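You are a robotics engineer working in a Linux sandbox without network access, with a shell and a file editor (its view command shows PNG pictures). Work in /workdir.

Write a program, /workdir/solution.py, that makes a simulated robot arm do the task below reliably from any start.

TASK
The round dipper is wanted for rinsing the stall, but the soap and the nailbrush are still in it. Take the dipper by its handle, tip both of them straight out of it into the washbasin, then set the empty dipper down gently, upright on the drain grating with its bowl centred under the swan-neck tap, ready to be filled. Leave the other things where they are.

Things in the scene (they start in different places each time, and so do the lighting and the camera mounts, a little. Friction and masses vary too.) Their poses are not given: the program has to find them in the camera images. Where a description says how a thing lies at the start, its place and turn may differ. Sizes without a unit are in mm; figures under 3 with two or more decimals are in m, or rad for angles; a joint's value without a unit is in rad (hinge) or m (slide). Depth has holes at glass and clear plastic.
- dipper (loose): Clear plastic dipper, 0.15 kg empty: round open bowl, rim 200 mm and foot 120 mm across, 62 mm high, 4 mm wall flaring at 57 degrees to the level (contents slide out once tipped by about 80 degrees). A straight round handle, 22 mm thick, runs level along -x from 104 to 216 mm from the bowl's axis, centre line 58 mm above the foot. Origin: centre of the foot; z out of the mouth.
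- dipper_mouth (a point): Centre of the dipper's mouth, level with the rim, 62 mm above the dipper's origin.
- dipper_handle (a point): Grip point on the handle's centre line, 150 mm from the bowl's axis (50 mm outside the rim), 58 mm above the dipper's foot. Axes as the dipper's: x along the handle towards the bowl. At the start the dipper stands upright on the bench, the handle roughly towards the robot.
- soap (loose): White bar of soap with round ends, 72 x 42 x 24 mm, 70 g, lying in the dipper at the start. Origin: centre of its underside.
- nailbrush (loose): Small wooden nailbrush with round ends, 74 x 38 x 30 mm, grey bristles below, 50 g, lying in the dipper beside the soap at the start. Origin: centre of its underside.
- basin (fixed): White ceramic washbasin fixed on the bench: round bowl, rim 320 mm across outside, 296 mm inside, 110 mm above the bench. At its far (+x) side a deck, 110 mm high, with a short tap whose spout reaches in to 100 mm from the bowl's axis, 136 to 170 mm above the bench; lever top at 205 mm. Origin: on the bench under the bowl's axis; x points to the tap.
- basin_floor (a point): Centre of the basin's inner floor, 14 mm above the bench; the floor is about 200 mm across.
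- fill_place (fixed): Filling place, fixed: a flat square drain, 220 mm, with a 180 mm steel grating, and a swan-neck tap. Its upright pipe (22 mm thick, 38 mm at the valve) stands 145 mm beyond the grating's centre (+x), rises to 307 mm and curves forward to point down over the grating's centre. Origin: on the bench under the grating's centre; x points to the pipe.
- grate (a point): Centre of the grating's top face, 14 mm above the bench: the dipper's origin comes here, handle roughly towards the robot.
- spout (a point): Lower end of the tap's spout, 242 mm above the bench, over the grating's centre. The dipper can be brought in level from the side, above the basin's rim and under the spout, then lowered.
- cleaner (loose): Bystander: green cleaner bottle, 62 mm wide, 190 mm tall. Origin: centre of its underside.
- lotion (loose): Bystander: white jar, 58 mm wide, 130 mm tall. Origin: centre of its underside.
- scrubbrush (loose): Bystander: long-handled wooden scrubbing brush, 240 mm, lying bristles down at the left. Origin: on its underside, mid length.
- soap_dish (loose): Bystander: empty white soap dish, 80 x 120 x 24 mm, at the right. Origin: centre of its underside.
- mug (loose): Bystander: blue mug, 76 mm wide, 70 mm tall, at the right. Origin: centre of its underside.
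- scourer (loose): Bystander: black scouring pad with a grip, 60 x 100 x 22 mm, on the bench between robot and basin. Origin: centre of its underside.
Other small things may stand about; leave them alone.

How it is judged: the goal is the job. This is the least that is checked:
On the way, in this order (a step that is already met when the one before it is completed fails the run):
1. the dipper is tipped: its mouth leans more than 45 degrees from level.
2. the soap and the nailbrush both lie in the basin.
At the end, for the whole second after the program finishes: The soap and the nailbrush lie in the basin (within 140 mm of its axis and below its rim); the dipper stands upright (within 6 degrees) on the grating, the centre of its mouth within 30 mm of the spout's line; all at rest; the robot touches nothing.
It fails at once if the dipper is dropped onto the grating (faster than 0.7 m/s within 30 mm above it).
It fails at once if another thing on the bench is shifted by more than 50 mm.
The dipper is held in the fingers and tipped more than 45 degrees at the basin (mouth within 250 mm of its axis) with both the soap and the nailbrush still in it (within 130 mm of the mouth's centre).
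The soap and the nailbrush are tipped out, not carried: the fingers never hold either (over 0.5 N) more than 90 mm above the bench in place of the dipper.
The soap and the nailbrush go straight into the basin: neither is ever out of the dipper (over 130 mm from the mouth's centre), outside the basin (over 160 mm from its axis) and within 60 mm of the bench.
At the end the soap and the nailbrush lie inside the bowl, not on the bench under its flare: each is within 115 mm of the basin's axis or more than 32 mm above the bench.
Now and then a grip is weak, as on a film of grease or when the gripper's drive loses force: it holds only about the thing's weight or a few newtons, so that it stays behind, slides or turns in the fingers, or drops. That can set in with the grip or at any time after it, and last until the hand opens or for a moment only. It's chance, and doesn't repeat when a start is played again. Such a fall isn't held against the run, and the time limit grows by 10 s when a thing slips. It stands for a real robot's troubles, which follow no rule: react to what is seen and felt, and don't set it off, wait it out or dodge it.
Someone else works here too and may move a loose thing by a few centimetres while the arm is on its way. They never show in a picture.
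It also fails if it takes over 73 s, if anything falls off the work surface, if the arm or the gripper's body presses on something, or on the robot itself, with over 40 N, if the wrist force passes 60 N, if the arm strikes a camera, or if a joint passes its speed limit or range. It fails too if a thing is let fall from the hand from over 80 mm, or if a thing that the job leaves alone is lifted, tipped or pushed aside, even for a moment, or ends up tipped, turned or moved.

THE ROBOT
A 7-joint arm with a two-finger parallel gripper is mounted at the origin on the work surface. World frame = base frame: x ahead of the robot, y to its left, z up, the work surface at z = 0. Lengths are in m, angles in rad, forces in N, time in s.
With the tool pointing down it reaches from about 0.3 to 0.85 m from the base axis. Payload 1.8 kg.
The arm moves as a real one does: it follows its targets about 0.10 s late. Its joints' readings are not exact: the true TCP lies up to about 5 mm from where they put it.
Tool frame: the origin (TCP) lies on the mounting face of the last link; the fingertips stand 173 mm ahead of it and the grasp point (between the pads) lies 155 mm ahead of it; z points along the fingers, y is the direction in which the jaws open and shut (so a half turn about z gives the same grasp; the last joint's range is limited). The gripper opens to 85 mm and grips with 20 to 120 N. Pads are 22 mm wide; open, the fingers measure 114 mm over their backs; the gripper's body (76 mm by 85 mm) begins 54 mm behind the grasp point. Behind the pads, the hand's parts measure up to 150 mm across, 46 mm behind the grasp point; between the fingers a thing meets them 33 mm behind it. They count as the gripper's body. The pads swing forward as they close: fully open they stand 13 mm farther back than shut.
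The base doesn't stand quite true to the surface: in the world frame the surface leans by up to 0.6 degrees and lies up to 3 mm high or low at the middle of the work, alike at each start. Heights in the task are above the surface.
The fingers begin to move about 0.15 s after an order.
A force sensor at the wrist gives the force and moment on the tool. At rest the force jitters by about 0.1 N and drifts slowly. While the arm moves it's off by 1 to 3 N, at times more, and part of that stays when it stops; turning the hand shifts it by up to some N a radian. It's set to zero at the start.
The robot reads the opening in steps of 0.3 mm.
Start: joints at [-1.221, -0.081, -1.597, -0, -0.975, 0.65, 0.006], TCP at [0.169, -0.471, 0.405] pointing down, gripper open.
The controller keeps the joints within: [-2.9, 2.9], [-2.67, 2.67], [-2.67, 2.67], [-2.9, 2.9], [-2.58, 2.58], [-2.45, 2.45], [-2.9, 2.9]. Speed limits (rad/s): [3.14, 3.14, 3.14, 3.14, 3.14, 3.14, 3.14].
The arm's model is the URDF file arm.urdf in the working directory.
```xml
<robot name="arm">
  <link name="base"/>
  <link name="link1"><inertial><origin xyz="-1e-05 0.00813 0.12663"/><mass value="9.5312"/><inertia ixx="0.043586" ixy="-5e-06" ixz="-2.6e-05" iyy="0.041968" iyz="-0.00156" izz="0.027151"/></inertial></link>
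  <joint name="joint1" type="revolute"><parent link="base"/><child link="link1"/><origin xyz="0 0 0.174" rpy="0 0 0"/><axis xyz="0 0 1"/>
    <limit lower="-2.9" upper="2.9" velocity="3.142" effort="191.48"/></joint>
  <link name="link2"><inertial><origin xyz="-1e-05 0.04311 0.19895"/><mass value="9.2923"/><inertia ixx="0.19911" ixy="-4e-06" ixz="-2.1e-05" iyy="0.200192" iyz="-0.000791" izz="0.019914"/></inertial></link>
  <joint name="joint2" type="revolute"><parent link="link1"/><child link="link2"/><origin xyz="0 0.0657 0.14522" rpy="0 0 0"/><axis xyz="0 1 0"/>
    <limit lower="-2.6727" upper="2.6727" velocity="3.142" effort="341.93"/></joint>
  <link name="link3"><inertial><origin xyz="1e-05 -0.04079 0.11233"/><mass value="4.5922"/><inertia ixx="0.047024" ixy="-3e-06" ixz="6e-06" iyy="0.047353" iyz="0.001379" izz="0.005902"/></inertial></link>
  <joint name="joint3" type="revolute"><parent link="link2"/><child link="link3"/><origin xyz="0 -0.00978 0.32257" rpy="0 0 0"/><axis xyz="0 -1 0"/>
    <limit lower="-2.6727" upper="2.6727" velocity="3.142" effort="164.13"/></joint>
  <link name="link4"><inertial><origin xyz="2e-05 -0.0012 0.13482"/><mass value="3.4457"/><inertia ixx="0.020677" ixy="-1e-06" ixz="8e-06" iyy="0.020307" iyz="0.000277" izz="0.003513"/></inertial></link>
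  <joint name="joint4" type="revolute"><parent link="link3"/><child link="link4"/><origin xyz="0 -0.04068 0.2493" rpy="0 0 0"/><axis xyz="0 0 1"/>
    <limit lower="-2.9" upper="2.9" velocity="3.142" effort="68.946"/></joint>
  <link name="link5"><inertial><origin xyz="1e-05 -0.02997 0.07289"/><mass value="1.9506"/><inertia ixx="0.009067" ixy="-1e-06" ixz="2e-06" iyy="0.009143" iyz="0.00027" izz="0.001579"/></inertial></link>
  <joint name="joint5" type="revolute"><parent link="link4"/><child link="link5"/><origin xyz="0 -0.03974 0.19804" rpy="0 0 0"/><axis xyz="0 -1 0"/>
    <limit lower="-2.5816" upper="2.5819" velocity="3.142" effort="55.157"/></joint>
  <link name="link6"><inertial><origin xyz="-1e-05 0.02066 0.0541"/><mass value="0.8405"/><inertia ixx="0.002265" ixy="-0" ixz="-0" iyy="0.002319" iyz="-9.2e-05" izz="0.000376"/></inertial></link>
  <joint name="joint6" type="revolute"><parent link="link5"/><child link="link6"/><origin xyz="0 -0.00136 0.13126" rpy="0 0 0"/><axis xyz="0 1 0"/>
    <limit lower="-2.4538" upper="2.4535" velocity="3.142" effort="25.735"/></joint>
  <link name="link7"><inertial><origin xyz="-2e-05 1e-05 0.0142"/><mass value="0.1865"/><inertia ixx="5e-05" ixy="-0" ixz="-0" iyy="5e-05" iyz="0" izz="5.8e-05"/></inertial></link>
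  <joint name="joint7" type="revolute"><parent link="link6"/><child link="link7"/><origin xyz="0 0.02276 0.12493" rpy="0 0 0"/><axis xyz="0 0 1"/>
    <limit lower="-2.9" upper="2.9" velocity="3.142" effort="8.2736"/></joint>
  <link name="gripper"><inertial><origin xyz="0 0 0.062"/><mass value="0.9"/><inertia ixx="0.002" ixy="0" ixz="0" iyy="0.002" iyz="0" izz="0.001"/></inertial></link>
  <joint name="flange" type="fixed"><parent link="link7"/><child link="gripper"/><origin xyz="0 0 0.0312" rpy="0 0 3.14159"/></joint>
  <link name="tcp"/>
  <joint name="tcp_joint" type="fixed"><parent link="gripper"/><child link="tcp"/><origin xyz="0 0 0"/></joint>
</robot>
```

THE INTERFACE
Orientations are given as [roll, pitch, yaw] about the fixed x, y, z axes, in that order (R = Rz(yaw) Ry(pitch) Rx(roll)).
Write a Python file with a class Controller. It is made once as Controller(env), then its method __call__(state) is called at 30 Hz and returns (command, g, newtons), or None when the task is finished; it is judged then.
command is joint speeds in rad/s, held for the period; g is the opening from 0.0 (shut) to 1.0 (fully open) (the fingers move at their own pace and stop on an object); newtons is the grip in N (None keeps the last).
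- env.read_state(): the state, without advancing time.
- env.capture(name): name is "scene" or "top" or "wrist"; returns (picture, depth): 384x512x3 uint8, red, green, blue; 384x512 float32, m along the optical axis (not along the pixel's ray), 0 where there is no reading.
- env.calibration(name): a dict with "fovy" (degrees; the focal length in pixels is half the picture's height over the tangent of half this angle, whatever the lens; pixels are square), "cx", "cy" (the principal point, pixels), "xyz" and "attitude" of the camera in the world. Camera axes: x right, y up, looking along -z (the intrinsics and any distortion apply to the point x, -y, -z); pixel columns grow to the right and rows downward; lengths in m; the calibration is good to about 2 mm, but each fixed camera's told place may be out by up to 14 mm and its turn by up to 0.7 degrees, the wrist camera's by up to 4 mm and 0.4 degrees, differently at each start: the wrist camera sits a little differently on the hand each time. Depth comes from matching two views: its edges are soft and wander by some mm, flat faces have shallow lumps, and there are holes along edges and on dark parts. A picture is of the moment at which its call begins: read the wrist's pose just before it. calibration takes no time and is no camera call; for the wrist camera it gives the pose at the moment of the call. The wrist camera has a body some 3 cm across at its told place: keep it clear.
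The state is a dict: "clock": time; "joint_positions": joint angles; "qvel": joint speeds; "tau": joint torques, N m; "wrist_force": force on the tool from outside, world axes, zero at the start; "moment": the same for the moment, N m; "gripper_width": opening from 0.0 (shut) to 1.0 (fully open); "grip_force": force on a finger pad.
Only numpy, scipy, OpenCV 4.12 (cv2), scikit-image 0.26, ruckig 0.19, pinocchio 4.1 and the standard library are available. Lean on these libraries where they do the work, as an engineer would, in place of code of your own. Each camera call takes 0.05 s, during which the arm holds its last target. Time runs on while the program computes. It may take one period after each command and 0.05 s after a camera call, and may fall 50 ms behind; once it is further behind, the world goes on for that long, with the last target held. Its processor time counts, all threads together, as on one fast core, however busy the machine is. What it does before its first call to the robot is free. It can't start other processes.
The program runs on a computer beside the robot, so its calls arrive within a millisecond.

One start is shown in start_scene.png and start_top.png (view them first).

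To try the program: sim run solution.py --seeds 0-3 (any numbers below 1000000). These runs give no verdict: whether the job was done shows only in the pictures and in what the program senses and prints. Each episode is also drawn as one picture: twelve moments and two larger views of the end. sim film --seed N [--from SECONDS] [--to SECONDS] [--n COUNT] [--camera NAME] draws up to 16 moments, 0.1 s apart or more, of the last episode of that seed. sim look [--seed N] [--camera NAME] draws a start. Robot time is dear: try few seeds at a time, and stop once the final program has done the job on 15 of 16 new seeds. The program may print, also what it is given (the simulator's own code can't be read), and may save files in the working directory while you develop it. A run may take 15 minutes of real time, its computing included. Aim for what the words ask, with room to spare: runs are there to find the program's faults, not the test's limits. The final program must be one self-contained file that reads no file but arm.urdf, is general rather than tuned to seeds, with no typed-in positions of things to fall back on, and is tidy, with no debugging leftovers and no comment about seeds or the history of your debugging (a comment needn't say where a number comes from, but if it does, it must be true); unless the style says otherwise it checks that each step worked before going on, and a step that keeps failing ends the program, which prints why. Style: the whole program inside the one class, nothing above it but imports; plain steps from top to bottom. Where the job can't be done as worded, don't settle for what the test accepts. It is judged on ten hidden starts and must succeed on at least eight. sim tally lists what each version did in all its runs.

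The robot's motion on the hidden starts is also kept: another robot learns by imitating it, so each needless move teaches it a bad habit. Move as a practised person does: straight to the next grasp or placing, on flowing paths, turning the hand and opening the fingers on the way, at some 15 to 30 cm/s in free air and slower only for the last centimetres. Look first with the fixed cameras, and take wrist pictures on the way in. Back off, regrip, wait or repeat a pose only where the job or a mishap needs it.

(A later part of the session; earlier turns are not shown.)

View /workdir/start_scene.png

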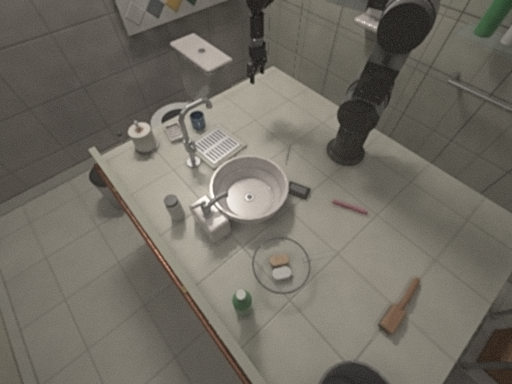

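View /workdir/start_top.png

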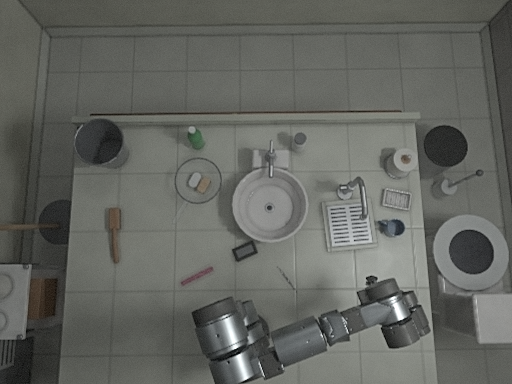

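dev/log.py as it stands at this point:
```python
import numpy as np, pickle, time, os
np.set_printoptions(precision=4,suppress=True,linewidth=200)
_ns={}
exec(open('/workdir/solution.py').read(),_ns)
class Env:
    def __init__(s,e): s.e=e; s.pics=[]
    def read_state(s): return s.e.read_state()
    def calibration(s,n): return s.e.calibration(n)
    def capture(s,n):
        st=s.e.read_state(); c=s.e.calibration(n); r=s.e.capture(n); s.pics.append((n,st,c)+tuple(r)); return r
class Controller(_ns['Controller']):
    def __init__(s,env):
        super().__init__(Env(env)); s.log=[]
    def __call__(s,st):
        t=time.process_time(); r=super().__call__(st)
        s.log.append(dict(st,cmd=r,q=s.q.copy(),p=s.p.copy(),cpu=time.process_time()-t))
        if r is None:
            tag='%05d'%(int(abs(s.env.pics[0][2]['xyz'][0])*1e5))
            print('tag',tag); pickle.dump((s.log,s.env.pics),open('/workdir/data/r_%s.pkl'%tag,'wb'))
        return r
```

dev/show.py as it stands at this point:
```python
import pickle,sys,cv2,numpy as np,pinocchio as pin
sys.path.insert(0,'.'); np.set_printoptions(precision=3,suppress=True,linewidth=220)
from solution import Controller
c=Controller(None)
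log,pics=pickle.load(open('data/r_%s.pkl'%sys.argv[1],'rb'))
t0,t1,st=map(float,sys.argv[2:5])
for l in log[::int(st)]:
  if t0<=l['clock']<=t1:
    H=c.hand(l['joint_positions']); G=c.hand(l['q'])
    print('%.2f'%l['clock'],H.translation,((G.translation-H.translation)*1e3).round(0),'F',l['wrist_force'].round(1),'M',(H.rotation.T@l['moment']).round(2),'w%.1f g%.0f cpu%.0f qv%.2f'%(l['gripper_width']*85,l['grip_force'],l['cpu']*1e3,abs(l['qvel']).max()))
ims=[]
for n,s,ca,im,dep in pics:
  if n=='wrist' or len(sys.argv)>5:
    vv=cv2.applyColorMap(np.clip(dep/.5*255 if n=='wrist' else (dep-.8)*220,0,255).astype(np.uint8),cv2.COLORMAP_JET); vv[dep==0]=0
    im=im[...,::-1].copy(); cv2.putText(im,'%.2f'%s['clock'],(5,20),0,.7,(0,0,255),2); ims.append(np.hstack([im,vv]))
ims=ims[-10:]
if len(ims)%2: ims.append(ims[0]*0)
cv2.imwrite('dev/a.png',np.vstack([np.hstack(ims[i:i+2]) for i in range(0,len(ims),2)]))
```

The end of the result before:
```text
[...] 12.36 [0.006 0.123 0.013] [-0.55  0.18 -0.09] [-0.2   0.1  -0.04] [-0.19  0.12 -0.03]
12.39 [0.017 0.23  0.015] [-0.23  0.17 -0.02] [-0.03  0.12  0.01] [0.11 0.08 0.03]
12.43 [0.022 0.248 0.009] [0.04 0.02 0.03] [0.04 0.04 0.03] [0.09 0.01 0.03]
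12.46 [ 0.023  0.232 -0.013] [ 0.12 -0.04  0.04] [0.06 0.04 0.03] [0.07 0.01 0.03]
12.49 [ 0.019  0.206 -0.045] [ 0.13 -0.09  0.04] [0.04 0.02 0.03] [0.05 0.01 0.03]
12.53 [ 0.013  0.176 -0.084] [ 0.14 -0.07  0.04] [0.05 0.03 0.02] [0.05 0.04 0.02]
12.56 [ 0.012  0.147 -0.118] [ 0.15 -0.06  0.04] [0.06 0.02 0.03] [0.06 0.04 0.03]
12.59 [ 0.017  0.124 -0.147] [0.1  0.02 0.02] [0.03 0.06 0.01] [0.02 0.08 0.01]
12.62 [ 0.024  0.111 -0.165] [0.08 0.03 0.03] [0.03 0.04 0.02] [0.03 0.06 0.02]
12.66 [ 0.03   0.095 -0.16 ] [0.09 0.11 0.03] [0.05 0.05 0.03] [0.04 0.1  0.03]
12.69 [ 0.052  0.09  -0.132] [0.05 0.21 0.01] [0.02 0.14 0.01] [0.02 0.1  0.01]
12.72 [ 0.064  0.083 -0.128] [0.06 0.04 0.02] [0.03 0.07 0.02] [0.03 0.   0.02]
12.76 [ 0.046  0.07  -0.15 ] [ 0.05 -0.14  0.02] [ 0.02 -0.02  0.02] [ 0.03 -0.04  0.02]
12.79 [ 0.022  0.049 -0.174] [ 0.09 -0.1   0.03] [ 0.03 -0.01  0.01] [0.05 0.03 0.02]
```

```bash
cd /workdir; cp solution.py dev/v1.py; cat > solution.py <<'E'
from types import SimpleNamespace

import cv2
import numpy as np
import pinocchio as pin
from scipy.optimize import least_squares
from scipy.spatial.transform import Rotation


class Controller:
    """Tips the dipper out into the basin and stands it on the grating under the tap.

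    A pose is six numbers: x, y, z, a tilt (rotation vector about x and y) and a yaw.
    The arm is steered by two poses, kept together in self.now: the dipper's mouth in
    the world, and the hand in the dipper's frame. The hand's frame lies between the
    pads, with x towards the wrist camera and z towards the wrist.

    The steps are generators that yield once per control period. A mishap raises
    InterruptedError and is dealt with; RuntimeError ends the program.
    """

    PERIOD, EXPOSURE = 1 / 30, 0.05
    FIXED_CAMERAS = ("scene", "top")
    UP = np.array([0, 0, 1.0, 0, 0, 0])

    RIM_RADIUS, FOOT_RADIUS, DIPPER_HEIGHT = 0.100, 0.060, 0.062
    RIM_BEAD, HANDLE_DROP = 0.003, 0.004  # rim's top above the mouth; handle's centre line below it
    DIPPER_MASS, CONTENTS_MASS = 0.15, 0.12
    BASIN_RADIUS, BASIN_HEIGHT, BASIN_FLOOR = 0.153, 0.110, 0.014  # radius to the middle of the rim
    DRAIN_SIDE, GRATE_HEIGHT = 0.220, 0.014

    HAND_TO_TCP = pin.SE3(np.diag([1.0, -1.0, -1.0]), np.array([0, 0, 0.155]))
    HAND_MOMENT = 0.077  # kg m, about the force sensor
    STROKE, OPENING, NEWTONS = 0.085, 0.048, 100
    REACH, LEAN = 0.150, np.radians(26)  # the grip's distance from the bowl's axis; the hand's lean away from it

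    CARRY_HEIGHT, POUR_HEIGHT = 0.208, 0.184  # of the mouth: foot above the basin's rim, rim below the spout
    POUR_SIDE = np.radians(62)  # where the things leave the rim, from the point opposite the handle

    def __init__(self, env):
        self.env = env
        self.model = pin.buildModelFromUrdf("arm.urdf")
        self.data = self.model.createData()
        self.tcp = self.model.getFrameId("tcp")
        self.rng = np.random.default_rng(0)
        self.correction = {name: pin.SE3.Identity() for name in ("scene", "top", "wrist")}
        self.moves, self.pace, self.rate = [], 1.0, np.zeros(12)
        self.opening = self.STROKE
        self.holding = self.airborne = self.emptied = self.registered = False
        self.slips = 0
        self.velocity, self.load, self.usual_load, self.last_look = np.zeros(3), 0.0, 0.0, 0.0
        self.steps = self.job()

    def __call__(self, state):
        self.state = state
        self.feel()
        try:
            next(self.steps)
        except StopIteration:
            return None
        except RuntimeError as why:
            print(f"Stopped at {state['clock']:.1f} s: {why}")
            return None
        return self.servo(), self.opening / self.STROKE, self.NEWTONS

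    # ------------------------------------------------------------------ the job

    def job(self):
        self.joints = self.state["joint_positions"].copy()
        self.posture = self.joints.copy()
        self.survey()
        mishap = None
        for _ in range(7):
            try:
                if mishap:
                    yield from self.recover()
                if not self.holding:
                    yield from self.take_handle()
                if not self.emptied:
                    yield from self.tip_out()
                yield from self.set_down(self.grate)
                yield from self.withdraw()
                self.check_result()
                print(f"Done after {self.state['clock']:.1f} s.")
                return
            except InterruptedError as what:
                mishap = what
                print(f"{self.state['clock']:.1f} s: {what}")
        raise RuntimeError(f"too many mishaps, the last being: {mishap}")

    def survey(self):
        """Find the basin, the grating and the dipper with the fixed cameras."""
        self.sightings, dippers = {}, []
        for name in self.FIXED_CAMERAS * 3:
            if name in self.sightings:
                continue
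            view = self.levelled(self.look(name))
            basin = self.find_basin(view)
            grate = None if basin is None else self.find_grate(view, basin)
            dipper = self.find_dipper(view)
            if grate is not None and dipper is not None:
                self.sightings[name] = SimpleNamespace(view=view, basin=basin, grate=grate)
                dippers.append(dipper)
        if not dippers:
            raise RuntimeError("neither fixed camera finds the basin, the grating and the dipper")
        self.pool_sightings({name: np.zeros(3) for name in self.sightings})
        dipper = np.mean(dippers, axis=0)
        dipper[2:5] = self.DIPPER_HEIGHT, 0, 0
        self.side = np.sign(self.basin[1] - self.grate[1])
        self.rebase(dipper)

    def take_handle(self):
        """Come down on the handle, correcting the aim from wrist pictures, and grip it."""
        self.opening = self.OPENING
        grip = self.choose_grip(self.goal()[:6])
        if np.linalg.norm(self.goal()[6:8] - grip[:2]) > 0.04:
            yield from self.swing_to(grip + 0.14 * self.UP)
            grip = self.aim((yield from self.glance("wrist")), grip)
        if self.goal()[8] > 0.02:
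            yield from self.glide(hand=grip + 0.05 * self.UP, speed=0.18, ramp=0.4)
            view = yield from self.glance("wrist")
            before = self.target_hand(self.goal()).translation
            grip = self.aim(view, grip, required=True)
            self.add_move(np.r_[self.goal()[:6], grip + 0.05 * self.UP], 0.15, 0.3)
            if np.linalg.norm(self.target_hand(self.goal()).translation - before) > 0.010:
                yield from self.settle()
        yield from self.glide(hand=grip, speed=0.13, ramp=0.35)
        yield from self.settle(0.08)

        dipper = self.find_dipper(self.look("wrist"), self.goal()[:6])
        if dipper is None:
            raise InterruptedError("lost sight of the dipper")
        at = self.pose(dipper).actInv(self.hand.translation)
        if abs(at[1]) > 0.010 or abs(at[0] - grip[0]) > 0.015 or abs(at[2] - grip[2]) > 0.010:
            raise InterruptedError("the handle is not between the pads")
        self.usual_load = self.load
        self.opening = 0
        yield
        if not self.registered:
            self.register_cameras(dipper)
        yield from self.wait(1.0, lambda: self.state["grip_force"] > 0.8 * self.NEWTONS)
        if not self.feels_gripped():
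            raise InterruptedError("no firm grip on the handle")
        self.holding, self.slips = True, 0
        dipper = self.find_held_dipper(self.look("wrist"))
        if dipper is None:
            raise InterruptedError("cannot see the dipper in the hand")
        self.rebase(dipper)
        self.taken_from, self.taken_height = dipper, self.hand.translation[2]

    def tip_out(self):
        """Carry the dipper over the basin and tip it, with the wrist on the side away from the swan neck."""
        over = np.r_[self.basin[0] - 0.035, self.basin[1] - 0.015 * self.side, self.CARRY_HEIGHT + self.basin[2], 0, 0, 0]
        yield from self.carry_to(over, early=0.2)
        axis = np.array([-self.side * np.sin(self.POUR_SIDE), np.cos(self.POUR_SIDE)])
        for tilt in np.radians([105, 122]):
            yield from self.glide(np.r_[over[:2], self.POUR_HEIGHT + self.basin[2], tilt * axis, 0], turn=0.9)
            yield from self.settle(0.08)
            self.check_hold(self.look("wrist"))
            yield from self.glide(over, turn=1.1, early=0.1)
            view = yield from self.glance("top")
            self.emptied = not self.sees_contents(view, self.hand * self.pose(self.now[6:]).inverse())
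            if self.emptied:
                return
        raise RuntimeError("the things do not slide out of the dipper")

    def set_down(self, spot):
        """Bring the dipper level over the spot (the pose of its foot), lower it until it stands, and let go."""
        standing = spot + self.DIPPER_HEIGHT * self.UP
        if np.linalg.norm(self.goal()[:2] - spot[:2]) > 0.06:
            yield from self.carry_to(np.r_[spot[0] - 0.015, spot[1], self.CARRY_HEIGHT + self.basin[2], 0, 0, spot[5]])
            yield from self.glide(standing + 0.085 * self.UP, speed=0.2, ramp=0.5)
            view = yield from self.glance("wrist")
            self.check_hold(view)
            standing[2] = self.surface_height(view, spot) + self.DIPPER_HEIGHT
        yield from self.glide(standing + 0.014 * self.UP, speed=0.18, ramp=0.4)
        self.airborne, self.taken_height = False, np.inf
        self.add_move(np.r_[standing - 0.02 * self.UP, self.goal()[6:]], 1.0, 0.3)
        hanging = self.usual_load

        def stands():
            low = (self.hand * self.pose(self.now[6:]).inverse()).translation[2] < standing[2] + 0.02
            return low and self.load < hanging - (0.3 if self.emptied else 0.5)

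        touched = yield from self.wait(1.5, stands)
        self.moves = []
        if not touched:
            print("The dipper's landing was not felt; it is as low as it can be.")
        self.holding, self.opening = False, self.OPENING
        if not (yield from self.wait(1.0, lambda: self.state["gripper_width"] * self.STROKE > 0.036)):
            raise RuntimeError("the fingers do not open")

    def withdraw(self):
        yield from self.glide(hand=self.goal()[6:] + [-0.04, 0, 0.085, 0, 0, 0], speed=0.22, ramp=0.4)
        yield from self.settle(0.08)

    def check_result(self):
        """The dipper stands on the grating's centre and both things lie in the basin."""
        dipper = self.locate_dipper()
        if dipper is None:
            raise InterruptedError("lost sight of the dipper")
        if np.linalg.norm(dipper[:2] - self.grate[:2]) > 0.018 or np.hypot(*dipper[3:5]) > np.radians(4):
            raise InterruptedError("the dipper does not stand true on the grating")
        if max(self.volume_in_basin(name) for name in self.sightings) < 90e-6:
            raise RuntimeError("the dipper is in place, but the two things are not both seen in the basin")

    def recover(self):
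        """After a mishap: stop, see where the dipper is, and go on with it or get ready to take it again."""
        was_holding, self.holding, self.airborne = self.holding, False, False
        yield from self.halt()
        dipper = self.find_held_dipper(self.look("wrist")) if was_holding else None
        if dipper is not None and self.state["gripper_width"] * self.STROKE > 0.012:
            self.rebase(dipper)
            self.slips += 1
            near_start = np.linalg.norm(dipper[:2] - self.taken_from[:2]) < 0.06
            if self.feels_gripped() and self.slips == 1 and not (near_start and self.lowest_point(dipper) < 0.02):
                self.holding = self.airborne = True
                self.usual_load = self.load
                return
            yield from self.put_back(near_start)
        self.opening = self.OPENING
        yield from self.wait(1.0, lambda: self.state["gripper_width"] * self.STROKE > 0.036)

        dipper = self.find_dipper(self.look("wrist"))
        if dipper is None or np.hypot(*self.vector(self.hand)[3:5]) > 1.0:
            yield from self.stand_clear()
            dipper = self.locate_dipper()
        if dipper is None:
            raise RuntimeError("the dipper is nowhere to be seen")
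        floor = self.basin[2] + self.BASIN_FLOOR * self.in_basin(dipper)
        if self.lowest_point(dipper) < floor - 0.018 or np.hypot(*dipper[3:5]) > np.radians(60):
            raise RuntimeError("the dipper has fallen over, and cannot be righted")
        self.rebase(dipper)
        grip = self.choose_grip(dipper)
        beside = np.abs(self.now[6:8] - grip[:2]) > [0.03, 0.008]
        if self.now[8] < 0.045 and (beside.any() or np.linalg.norm(self.now[9:] - grip[3:]) > 0.6):
            yield from self.glide(hand=np.r_[self.now[6:8], 0.07, self.now[9:]], speed=0.2, ramp=0.3)

    def put_back(self, near_start):
        """Stand a dipper that is held badly on the nearest free place."""
        if self.emptied and not near_start:
            yield from self.set_down(self.grate)
        elif near_start and not self.in_basin(self.taken_from):
            yield from self.set_down(np.r_[self.taken_from[:2], self.lowest_point(self.taken_from), 0, 0, self.taken_from[5]])
        elif near_start:
            yield from self.glide(self.taken_from, speed=0.12, ramp=0.4)
            yield from self.settle()
        else:
            yield from self.set_down(self.start_place)

    def stand_clear(self):
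        """Raise the empty hand to where it hides little and its camera overlooks the bench below."""
        hand = self.vector(self.target_hand(self.now))
        yaw = self.now[5] if abs(self.now[5]) < 0.8 else 0
        self.rebase(np.r_[hand[:3], 0, 0, yaw])
        rise = max(0.25 - hand[2], 0)
        if hand[2] < 0.17:
            yield from self.glide(hand=self.goal()[6:] + (0.17 - hand[2]) * self.UP, ramp=0.4)
        yield from self.glide(hand=[0, 0, rise, 0, -self.LEAN, 0])
        yield from self.settle()

    # ------------------------------------------------------------------ parts of the steps

    def choose_grip(self, dipper, view=None):
        """The hand's pose on the handle: from above, and where the fingers meet nothing else."""
        frame = self.pose(dipper)
        up = frame.rotation[2]
        roll = np.clip(-np.arctan2(up[1], up[2]), -0.35, 0.35)
        lean = np.clip(self.LEAN - np.arcsin(up[0]), 0, self.LEAN)
        turn = self.vector(pin.SE3(pin.exp3(np.array([roll, 0, 0])) @ pin.exp3(np.array([0, -lean, 0])), np.zeros(3)))[3:]
        grips = [np.r_[-self.REACH - more, 0, -self.HANDLE_DROP, turn] for more in (0, -0.015, 0.015, 0.03, 0.045)]
        if view is None:
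            return grips[0]
        points = view.points[::3, ::3][view.valid[::3, ::3]]
        points = points[self.local(view.hand, points)[:, 2] < -0.03]
        points = points[np.hypot(*self.local(frame, points)[:, :2].T) > self.RIM_RADIUS + 0.012]

        def obstruction(grip):
            x, y, z = self.local(frame * self.pose(grip), points).T
            half_width = np.interp(z, [0.01, 0.046], [self.OPENING / 2 + 0.019, 0.075])
            return max(np.count_nonzero((np.abs(x) < 0.019) & (np.abs(y) < half_width) & (z > -0.024)), 3)

        return min(grips, key=obstruction)

    def aim(self, view, grip, required=False):
        """Shift the running approach to where the wrist picture shows the dipper."""
        dipper = self.find_dipper(view, self.goal()[:6])
        if dipper is None:
            if required:
                raise InterruptedError("lost sight of the dipper")
            return grip
        self.add_move(np.r_[dipper, self.goal()[6:]], 0.15 + np.linalg.norm(dipper[:3] - self.goal()[:3]) / 0.25, 0.3)
        return self.choose_grip(dipper, view)

    def swing_to(self, hand):
        """Move the empty hand, on a curve round the robot's base where a line would come too close."""
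        frame, start = self.pose(self.goal()[:6]), self.goal()[6:]
        middle = (start + hand) / 2
        place = frame.act(middle[:3])
        if np.hypot(*place[:2]) < 0.37 and np.linalg.norm(hand[:3] - start[:3]) > 0.4:
            place[:2] *= 0.37 / np.hypot(*place[:2])
            yield from self.glide(hand=np.r_[frame.actInv(place), middle[3:]])
        yield from self.glide(hand=hand)

    def carry_to(self, target, early=0.0):
        """Rise to carrying height, then travel level."""
        start = self.goal()[:6]
        if start[2] < target[2] - 0.015 or np.hypot(*start[3:5]) > 0.15:
            lifted = np.r_[start[:2], target[2], 0, 0, start[5]]
            if self.in_basin(start):
                lifted[:2] = self.basin[0] - 0.03, self.basin[1]
            yield from self.glide(lifted, speed=0.2, ramp=0.5)
            self.check_hold((yield from self.glance("wrist")))
        yield from self.glide(target, early=early)

    def in_basin(self, dipper):
        return np.linalg.norm(dipper[:2] - self.basin[:2]) < 0.11

    def lowest_point(self, dipper):
        tilt = np.hypot(*dipper[3:5])
        return dipper[2] - self.DIPPER_HEIGHT * np.cos(tilt) - self.FOOT_RADIUS * np.sin(tilt)

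    # ------------------------------------------------------------------ watching the grip

    def feel(self):
        """Update the hand's pose and self.load, the unexplained moment about the jaws' axis."""
        joints = self.state["joint_positions"]
        jacobian = pin.computeFrameJacobian(self.model, self.data, joints, self.tcp, pin.LOCAL_WORLD_ALIGNED)
        self.hand = self.hand_at(joints)
        twist, fingers = jacobian @ self.state["qvel"], -self.hand.rotation[:, 2]
        velocity = twist[:3] + np.cross(twist[3:], 0.1 * fingers)
        gravity = np.array([0, 0, -9.81]) - (velocity - self.velocity) / self.PERIOD
        self.velocity = velocity
        lever = self.HAND_MOMENT * fingers
        if self.holding:
            mouth = (self.hand * self.pose(self.now[6:]).inverse()).translation
            mass = self.DIPPER_MASS + self.CONTENTS_MASS * (not self.emptied)
            lever = lever + mass * (mouth - (self.hand * self.HAND_TO_TCP).translation)
            self.airborne |= self.hand.translation[2] > self.taken_height + 0.008
        self.load = self.hand.rotation[:, 1] @ (self.state["moment"] - np.cross(lever, gravity))
        if self.airborne:
            self.usual_load += 0.05 * (self.load - self.usual_load)

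    def feels_gripped(self):
        width = self.state["gripper_width"] * self.STROKE
        return 0.014 < width < 0.026 and self.state["grip_force"] > 0.4 * self.NEWTONS

    def tick(self):
        """Let one period pass, and react to anything untoward that is felt."""
        yield
        if np.linalg.norm(self.state["wrist_force"]) > 16 and self.guarded:
            raise InterruptedError("the hand has run into something")
        if self.holding and not self.feels_gripped():
            raise InterruptedError("the grip has given way")
        if self.airborne and abs(self.load - self.usual_load) > 0.3 and self.state["clock"] > self.last_look + 0.35:
            self.check_hold(self.look("wrist"))

    def check_hold(self, view):
        dipper = self.find_held_dipper(view)
        if dipper is None:
            raise InterruptedError("cannot see the dipper in the hand")
        drift = self.pose(self.now[6:]) * view.hand.inverse() * self.pose(dipper)
        if np.linalg.norm(drift.translation) > 0.010 or np.linalg.norm(pin.log3(drift.rotation)) > np.radians(4.5):
            raise InterruptedError("the dipper has slipped in the fingers")

    # ------------------------------------------------------------------ motion

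    @staticmethod
    def pose(v):
        tilt, yaw = pin.exp3(np.array([v[3], v[4], 0.0])), pin.exp3(np.array([0.0, 0.0, v[5]]))
        return pin.SE3(tilt @ yaw, np.array(v[:3], float))

    @staticmethod
    def vector(pose):
        z = pose.rotation[:, 2]
        tilt = np.array([-z[1], z[0], 0]) * np.arccos(np.clip(z[2], -1, 1)) / max(np.hypot(*z[:2]), 1e-9)
        rest = pin.exp3(-tilt) @ pose.rotation
        return np.r_[pose.translation, tilt[:2], np.arctan2(rest[1, 0], rest[0, 0])]

    @staticmethod
    def local(pose, points):
        return (points - pose.translation) @ pose.rotation

    def hand_at(self, joints):
        pin.framesForwardKinematics(self.model, self.data, joints)
        return self.data.oMf[self.tcp] * self.HAND_TO_TCP.inverse()

    def target_hand(self, poses):
        return self.pose(poses[:6]) * self.pose(poses[6:])

    def rebase(self, dipper):
        """With the arm at rest, take a newly measured dipper pose as the frame to steer in."""
        self.joints_offset = None
        hand = self.hand_at(self.joints)
        held = self.pose(dipper).inverse() * (self.hand if self.opening == 0 else hand)
        self.now = np.r_[self.vector(hand * held.inverse()), self.vector(held)]
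        self.moves = []

    def goal(self):
        return self.now + sum(move.change * (1 - move.done) for move in self.moves)

    def add_move(self, target, seconds, ramp):
        """Add a move from the present goal to the target. Running moves add up, which rounds the corners."""
        window = np.sqrt(np.hanning(round(ramp / self.PERIOD) + 2)[1:-1])
        speeds = np.convolve(np.ones(max(round(seconds / self.PERIOD), 1)), window)
        shares = np.r_[0, np.cumsum(speeds) / speeds.sum()]
        self.moves.append(SimpleNamespace(change=target - self.goal(), shares=shares, age=0.0, done=0.0))

    def glide(self, dipper=None, hand=None, speed=0.27, turn=1.1, ramp=0.6, early=0.0):
        """Start a move and return as it begins to slow down (or earlier), so that the next one flows on."""
        start = self.goal()
        target = np.r_[start[:6] if dipper is None else dipper, start[6:] if hand is None else hand]
        legs = np.linalg.norm((target - start).reshape(4, 3), axis=1)
        seconds = max(legs[::2].sum() / speed, legs[1::2].sum() / turn, 0.1)
        self.add_move(target, seconds, ramp)
        move = self.moves[-1]
        while move.age < (seconds - early) / self.PERIOD:
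            yield from self.tick()

    def wait(self, seconds, condition):
        end = self.state["clock"] + seconds
        while not condition():
            if self.state["clock"] > end:
                return False
            yield from self.tick()
        return True

    def settle(self, speed=0.04):
        yield from self.wait(3.0, lambda: not self.moves and np.abs(self.state["qvel"]).max() < speed)

    def halt(self):
        """Brake along the path, or at once if the hand is pressing on something."""
        pressing = np.linalg.norm(self.state["wrist_force"]) > 12
        speeds = np.linspace(1, 0, 7)[1:-1]
        shares = np.r_[0, np.cumsum(speeds) / speeds.sum()]
        change = self.rate * (-6 if pressing else speeds.sum())
        self.moves = [SimpleNamespace(change=change, shares=shares, age=0.0, done=0.0)]
        for _ in range(15):
            yield

    def servo(self):
        """Advance the running moves by one period and return the joint speeds that follow them."""
        before = self.now
        for move in self.moves:
            move.age += self.pace
            done = np.interp(move.age, np.arange(len(move.shares)), move.shares)
            self.now = self.now + move.change * (done - move.done)
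            move.done = done
        self.moves = [move for move in self.moves if move.age < len(move.shares) - 1]
        self.rate, self.pace = (self.now - before) / self.pace, 1.0

        wanted = self.target_hand(self.now) * self.HAND_TO_TCP
        joints = self.joints.copy()
        for _ in range(2):
            jacobian = pin.computeFrameJacobian(self.model, self.data, joints, self.tcp, pin.LOCAL_WORLD_ALIGNED)
            tcp = self.hand_at(joints) * self.HAND_TO_TCP
            error = np.r_[wanted.translation - tcp.translation, pin.log3(wanted.rotation @ tcp.rotation.T)]
            inverse = jacobian.T @ np.linalg.inv(jacobian @ jacobian.T + 1e-4 * np.eye(6))
            step = inverse @ error
            ease = 0.2 * np.linalg.norm(step) * (self.posture - joints) * [0, 1, 3, 0, 1, 1, 0]
            joints += step + ease - inverse @ jacobian @ ease
        joints = np.clip(joints, self.model.lowerPositionLimit + 0.05, self.model.upperPositionLimit - 0.05)
        speeds = (joints - self.joints) / self.PERIOD
        speeds /= max(1, np.abs(speeds).max() / 2.5)
        self.joints += speeds * self.PERIOD
        return speeds

    # ------------------------------------------------------------------ seeing

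    def look(self, name):
        """Take a depth picture and return its rays and points in the world."""
        state, lens = self.env.read_state(), self.env.calibration(name)
        _, depth = self.env.capture(name)
        self.last_look = state["clock"]
        attitude = Rotation.from_euler("xyz", lens["attitude"]).as_matrix()
        camera = self.correction[name] * pin.SE3(attitude, np.array(lens["xyz"], float))
        focal = depth.shape[0] / 2 / np.tan(np.radians(lens["fovy"]) / 2)
        v, u = np.indices(depth.shape, dtype=np.float32)
        unproject = np.array([[1, 0, -lens["cx"]], [0, -1, lens["cy"]], [0, 0, -focal]]) / focal
        rays = cv2.transform(cv2.merge([u, v]), camera.rotation @ unproject)
        points = rays * depth[..., None] + camera.translation.astype(np.float32)
        return SimpleNamespace(name=name, eye=camera.translation, rays=rays, depth=depth, points=points,
                               valid=depth > 0, hand=self.hand_at(state["joint_positions"]))

    def glance(self, name):
        """Look while moving. The arm's target stands still meanwhile, so it runs ahead just before and after."""
        hurry = 1 + self.EXPOSURE / self.PERIOD / 2
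        self.pace = hurry
        yield
        self.pace = hurry
        return self.look(name)

    @staticmethod
    def in_reach(points):
        return (points[..., 0] > 0.15) & (np.hypot(points[..., 0], points[..., 1]) < 0.95)

    def levelled(self, view):
        """Correct a fixed camera's pose so that it sees the bench at z = 0."""
        points = view.points[view.valid & self.in_reach(view.points)][::5].astype(float)
        x, y = points[:, :2].mean(axis=0)
        terms, plane = np.c_[points[:, :2] - [x, y], np.ones(len(points))], np.zeros(3)
        for band in (0.04, 0.015, 0.008, 0.006):
            near = np.abs(terms @ plane - points[:, 2]) < band
            plane = np.linalg.lstsq(terms[near], points[near, 2], rcond=None)[0]
        change = self.pose([x, y, 0, 0, 0, 0]) * self.pose([x, y, plane[2], plane[1], -plane[0], 0]).inverse()
        self.correction[view.name] = change * self.correction[view.name]
        view.eye = change.act(view.eye)
        view.rays = cv2.transform(view.rays, change.rotation)
        view.points = cv2.transform(view.points, change.homogeneous[:3])
        return view

    def register_cameras(self, dipper):
        """Shift each fixed camera so that it sees the standing dipper where the wrist camera does."""
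        shifts = {}
        for name in self.sightings:
            view = self.look(name)
            rim = self.find_rim(view, np.linalg.norm(view.points - dipper[:3], axis=-1) < 0.16)
            if rim is not None:
                ray = rim.translation - view.eye
                shifts[name] = dipper[:3] - view.eye - ray * (self.DIPPER_HEIGHT - view.eye[2]) / ray[2]
                self.correction[name].translation += shifts[name]
        if not shifts:
            raise RuntimeError("neither fixed camera sees the dipper that the wrist camera sees")
        self.pool_sightings(shifts)
        self.start_place = np.r_[dipper[:2], dipper[2] - self.DIPPER_HEIGHT, 0, 0, dipper[5]]
        self.registered = True

    def pool_sightings(self, shifts):
        """Average the cameras' basin and grating; the dipper is to stand with its handle towards the robot."""
        self.basin = np.mean([self.sightings[name].basin + shift for name, shift in shifts.items()], axis=0)
        grate = np.mean([self.sightings[name].grate + shift for name, shift in shifts.items()], axis=0)
        self.grate = np.r_[grate, 0, 0, np.arctan2(grate[1], grate[0]) / 2]

    def fit_ring(self, points, radius, band):
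        """Centre and normal of the circle of this radius through most of the points, or None."""
        if len(points) < 40:
            return None
        points = points[self.rng.permutation(len(points))[:400]].astype(float)
        a, b, c = points[self.rng.integers(len(points), size=(3, 4000))]
        a, b = a - c, b - c
        normals = np.cross(a, b)
        square = (normals ** 2).sum(1, keepdims=True) + 1e-15
        arms = np.cross((a * a).sum(1, keepdims=True) * b - (b * b).sum(1, keepdims=True) * a, normals) / (2 * square)
        fitting = np.flatnonzero(np.abs(np.linalg.norm(arms, axis=1) / radius - 1) < 0.08)[:200]
        if not len(fitting):
            return None
        centres, normals = (c + arms)[fitting], (normals / np.sqrt(square))[fitting]

        def misses(points, centre, normal):
            along = ((points - centre) * normal).sum(-1)
            return np.array([along, np.sqrt(np.abs(((points - centre) ** 2).sum(-1) - along ** 2)) - radius])

        best = np.minimum(np.hypot(*misses(points, centres[:, None], normals[:, None])), band).sum(1).argmin()
        centre, normal = centres[best], normals[best]
        for _ in range(2):
            near = points[np.hypot(*misses(points, centre, normal)) < band]
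            if len(near) < 35:
                return None
            fit = least_squares(lambda x: np.r_[misses(near, x[:3], x[3:]).ravel(), x[3:] @ x[3:] - 1],
                                np.r_[centre, normal], method="lm", max_nfev=60).x
            centre, normal = fit[:3], fit[3:] / np.linalg.norm(fit[3:])
        short_arc = np.linalg.norm(near.mean(axis=0) - centre) > 0.93 * radius
        return None if short_arc else (centre, normal)

    def find_basin(self, view):
        rim_high = np.abs(view.points[..., 2] - self.BASIN_HEIGHT) < 0.010
        ring = self.fit_ring(view.points[view.valid & rim_high & self.in_reach(view.points)], self.BASIN_RADIUS, 0.012)
        return None if ring is None else np.r_[ring[0][:2], 0]

    def find_grate(self, view, basin):
        """Match a raised square to a plan of the bench, and make sure that the swan neck stands over it."""
        cell, corner = 0.004, np.array([0.1, -1.0])
        points = view.points[view.valid & self.in_reach(view.points)]
        low = points[(np.hypot(*(points[:, :2] - basin[:2]).T) > 0.165) & (np.abs(points[:, 2]) < 0.025)]
        raised = np.zeros((225, 500), np.float32)
        raised[tuple(np.round((low[:, :2] - corner) / cell).astype(int).T)] = np.minimum(
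            np.maximum(low[:, 2], 0) / self.GRATE_HEIGHT * 2 - 1, 1)
        x, y = np.mgrid[-42:43, -42:43] * cell
        matches = []
        for yaw in np.radians(np.arange(-44, 45, 4)):
            out = np.maximum(np.abs(x * np.cos(yaw) + y * np.sin(yaw)), np.abs(y * np.cos(yaw) - x * np.sin(yaw)))
            square = np.clip((self.DRAIN_SIDE / 2 - out) / cell, -1, 1) * (out < self.DRAIN_SIDE / 2 + 0.015)
            _, score, _, at = cv2.minMaxLoc(cv2.filter2D(raised, -1, square.astype(np.float32)))
            matches.append((score, at[::-1]))
        centre = corner + cell * np.array(max(matches)[1])
        spout = (np.hypot(*(points[:, :2] - centre).T) < 0.04) & (np.abs(points[:, 2] - 0.27) < 0.05)
        return np.r_[centre, self.GRATE_HEIGHT] if spout.sum() > 10 else None

    @staticmethod
    def clear_plastic(view, coarse=False):
        """Mask of the depth holes that are too wide to be edges or specks."""
        size = (25 if coarse else 9) if view.name == "wrist" else (7 if coarse else 3)
        return cv2.morphologyEx((~view.valid).astype(np.uint8), cv2.MORPH_OPEN, np.ones((size, size), np.uint8))

    def find_rim(self, view, region, up=(0, 0, 1.0)):
        """The mouth's frame, with any yaw. The bowl is a hole in the depth picture, and its rim borders the hole."""
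        reach, band = (13, 0.005) if view.name == "wrist" else (7, 0.010)
        border = cv2.dilate(self.clear_plastic(view, coarse=True), np.ones((reach, reach), np.uint8)) > 0
        points = view.points[border & view.valid & region]
        x, y, z = self.local(view.hand, points).T
        on_hand = (np.abs(x) < 0.028) & (np.abs(y) < 0.08) & (z > -0.024)
        ring = self.fit_ring(points[~on_hand & (points[:, 2] > 0.035)], self.RIM_RADIUS, band)
        if ring is None:
            return None
        centre, normal = ring[0], ring[1] * np.sign(ring[1] @ up)
        bead = self.RIM_BEAD if view.name == "wrist" else 0
        return pin.SE3(pin.Quaternion.FromTwoVectors(self.UP[:3], normal).matrix(), centre - bead * normal)

    def find_dipper(self, view, expected=None):
        """The pose of the dipper where it lies, or None. The handle is the hole that leads away from the rim."""
        rim = self.find_rim(view, self.in_reach(view.points) & (view.points[..., 2] < 0.25))
        if rim is None or expected is not None and np.linalg.norm(rim.translation - expected[:3]) > 0.15:
            return None
        rays, eye = view.rays[self.clear_plastic(view) > 0] @ rim.rotation, rim.actInv(view.eye)
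        flat = eye[:2] - rays[:, :2] * (self.HANDLE_DROP + eye[2]) / rays[:, 2:]
        flat = flat[np.abs(np.hypot(*flat.T) - 0.165) < 0.045]
        angles = np.arctan2(-flat[:, 1], -flat[:, 0])
        counts, edges = np.histogram(angles, 90, (-np.pi, np.pi))
        counts = np.convolve(counts, [1, 1, 1], "same")
        if counts.max() < 20:
            return None
        yaw = edges[counts.argmax()] + np.pi / 90
        for _ in range(3):
            yaw = angles[np.abs(angles - yaw) < 0.11].mean()
        return np.r_[self.vector(rim)[:5], yaw]

    def find_held_dipper(self, view):
        """The pose of the dipper if its handle runs between the pads, or None."""
        near = np.linalg.norm(view.points - view.hand.translation.astype(np.float32), axis=-1) < 0.22
        rim = self.find_rim(view, near, (view.hand * self.pose(self.now[6:]).inverse()).rotation[:, 2])
        if rim is None:
            return None
        x, y, z = rim.actInv(view.hand.translation)
        dipper = np.r_[self.vector(rim)[:5], np.arctan2(-y, -x)]
        askew = abs(self.pose(dipper).rotation[:, 0] @ view.hand.rotation[:, 1])
        return dipper if 0.11 < np.hypot(x, y) < 0.225 and abs(z + self.HANDLE_DROP) < 0.028 and askew < 0.25 else None

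    def locate_dipper(self):
        for name in ("wrist", *self.FIXED_CAMERAS):
            dipper = self.find_dipper(self.look(name))
            if dipper is not None:
                return dipper
        return None

    def surface_height(self, view, spot):
        points = view.points[::2, ::2][view.valid[::2, ::2]]
        heights = points[(np.hypot(*(points[:, :2] - spot[:2]).T) < 0.085) & (np.abs(points[:, 2] - spot[2]) < 0.025), 2]
        return np.median(heights) if len(heights) > 50 else spot[2]

    def sees_contents(self, view, dipper):
        x, y, z = self.local(dipper, view.points[view.valid]).T
        count = np.count_nonzero((np.hypot(x, y) < 0.075) & (z > 0.006 - self.DIPPER_HEIGHT) & (z < 0.02))
        return count > 40

    def volume_in_basin(self, name):
        """How much lies in the basin that was not there at the start."""
        first, view = self.sightings[name], self.look(name)
        inside = np.linalg.norm(first.view.points[..., :2] - first.basin[:2], axis=-1) < 0.14
        nearer = (first.view.depth - view.depth) * (inside & view.valid & first.view.valid)
        nearer *= (first.view.points[..., 2] < 0.10) & (nearer < 0.10)
        lumps = cv2.morphologyEx((nearer > 0.009).astype(np.uint8), cv2.MORPH_OPEN, np.ones((3, 3), np.uint8))
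        pixel = np.linalg.norm(view.rays[0, 1] - view.rays[0, 0]) * view.depth
        return float((lumps * nearer * pixel ** 2).sum())
E
python3 - <<'E'
s=open('/workdir/solution.py').read()
s=s.replace(" > 16 and self.guarded:"," > 16:").replace("        self.joints_offset = None\n","")
open('/workdir/solution.py','w').write(s)
E
cat > dev/log.py <<'E'
import numpy as np, pickle, time, os
np.set_printoptions(precision=3,suppress=True,linewidth=200)
_ns={}
exec(open('/workdir/solution.py').read(),_ns)
class Env:
    def __init__(s,e): s.e=e; s.pics=[]
    def read_state(s): return s.e.read_state()
    def calibration(s,n): return s.e.calibration(n)
    def capture(s,n):
        st=s.e.read_state(); c=s.e.calibration(n); r=s.e.capture(n); s.pics.append((n,st,c)+tuple(r)); return r
class Controller(_ns['Controller']):
    def __init__(s,env):
        super().__init__(Env(env)); s.log=[]; s.notes=[]
    def aim(s,view,grip,required=False):
        a=s.goal()[:6]; g=super().aim(view,grip,required); s.notes.append('aim %s s=%.3f'%((s.goal()[:6]-a)[[0,1,2,5]],g[0])); return g
    def volume_in_basin(s,n):
        v=super().volume_in_basin(n); s.notes.append('vol %s %.0f'%(n,v*1e6)); return v
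    def check_hold(s,view):
        s.notes.append('hold@%.1f'%s.state['clock']); super().check_hold(view)
    def __call__(s,st):
        t=time.process_time(); r=super().__call__(st)
        s.log.append(dict(st,cmd=r,q=s.joints.copy(),p=s.now.copy(),load=s.load,usual=s.usual_load,air=s.airborne,cpu=time.process_time()-t))
        if r is None:
            tag='%05d'%(int(abs([p for p in s.env.pics if p[0]=='top'][0][2]['xyz'][0])*1e5))
            print('; '.join(s.notes))
            for n in s.sightings:
                v=s.look(n); d=s.find_dipper(v); g=s.find_grate(v,s.basin) if 0 else None
                rim=s.find_rim(v,np.linalg.norm(v.points-s.grate[:3],axis=-1)<.17)
                if rim is not None:
                    ray=rim.translation-v.eye; P=v.eye+ray*(s.grate[2]+.062-v.eye[2])/ray[2]
                    print(n,'off-centre',(P-s.sightings[n].grate-(s.correction[n].translation-s.c0[n]))[:2],end=' ')
            Q=np.array([l['q'] for l in s.log])
            print('\ntag',tag,'basin',s.basin,'grate',s.grate[:3],'q3min %.2f'%Q[:,2].min()); pickle.dump((s.log,s.env.pics),open('/workdir/data/r_%s.pkl'%tag,'wb'))
        return r
    def survey(s):
        super().survey(); s.c0={n:s.correction[n].translation.copy() for n in s.correction}
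E
sed -i "s/c.hand(/c.hand_at(/g; s/'w%.1f g%.0f cpu/'L%.2f %.2f %d'%(l['load'],l['usual'],l['air']),'w%.1f g%.0f cpu/" dev/show.py
sim run dev/log.py --seeds 2-5
```

```text
seed 2: ran (15.14 s, 0.23 s of it while the program computed)
  peaks (forces smoothed over 0.04 s; joint_speed as a share of its limit): {'wrist_N': 5.71, 'joint_speed': 0.47}
  printed:
    Done after 13.6 s.
    aim [-0.002 -0.007  0.     0.01 ] s=-0.150; aim [ 0.001 -0.     0.     0.004] s=-0.165; hold@4.4; hold@7.9; hold@11.2; vol scene 137; vol top 142
    scene off-centre [ 0.002 -0.006] top off-centre [ 0.005 -0.005] 
    tag 24652 basin [ 0.535 -0.128  0.001] grate [0.5   0.234 0.015] q3min -2.48
seed 3: ran (15.42 s, 0.24 s of it while the program computed)
  peaks (forces smoothed over 0.04 s; joint_speed as a share of its limit): {'wrist_N': 7.35, 'joint_speed': 0.69}
  printed:
    Done after 13.9 s.
    aim [-0.001  0.008  0.004 -0.001] s=-0.135; aim [ 0.002  0.001 -0.     0.012] s=-0.135; hold@4.3; hold@8.3; hold@11.5; vol scene 128; vol top 105
    scene off-centre [ 0.007 -0.003] top off-centre [0.008 0.   ] 
    tag 25967 basin [0.542 0.097 0.003] grate [0.548 0.44  0.017] q3min -2.26
seed 4: ran (15.08 s, 0.23 s of it while the program computed)
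  peaks (forces smoothed over 0.04 s; joint_speed as a share of its limit): {'wrist_N': 7.69, 'joint_speed': 0.58}
  printed:
    Done after 13.5 s.
    aim [ 0.013  0.    -0.     0.023] s=-0.150; aim [ 0.001 -0.     0.     0.001] s=-0.150; hold@4.2; hold@7.9; hold@11.2; vol scene 135; vol top 125
    scene off-centre [ 0.013 -0.001] top off-centre [ 0.006 -0.004] 
    tag 23246 basin [ 0.565  0.049 -0.   ] grate [0.541 0.397 0.014] q3min -2.30
seed 5: ran (18.46 s, 0.24 s of it while the program computed)
  peaks (forces smoothed over 0.04 s; joint_speed as a share of its limit): {'wrist_N': 6.19, 'joint_speed': 0.47}
  printed:
    Done after 16.9 s.
    aim [ 0.002  0.006  0.006 -0.007] s=-0.135; aim [ 0.     0.001 -0.     0.012] s=-0.150; hold@6.9; hold@11.1; hold@14.5; vol scene 131; vol top 117
    scene off-centre [0.004 0.004] top off-centre [-0.003  0.003] 
    tag 24422 basin [ 0.585 -0.007  0.005] grate [ 0.487 -0.376  0.019] q3min -2.25
seed 2 drawn, picture: /workdir/pics/film_14_2.png
seed 3 drawn, picture: /workdir/pics/film_14_3.png
seed 4 drawn, picture: /workdir/pics/film_14_4.png
seed 5 drawn, picture: /workdir/pics/film_14_5.png
4 run
```

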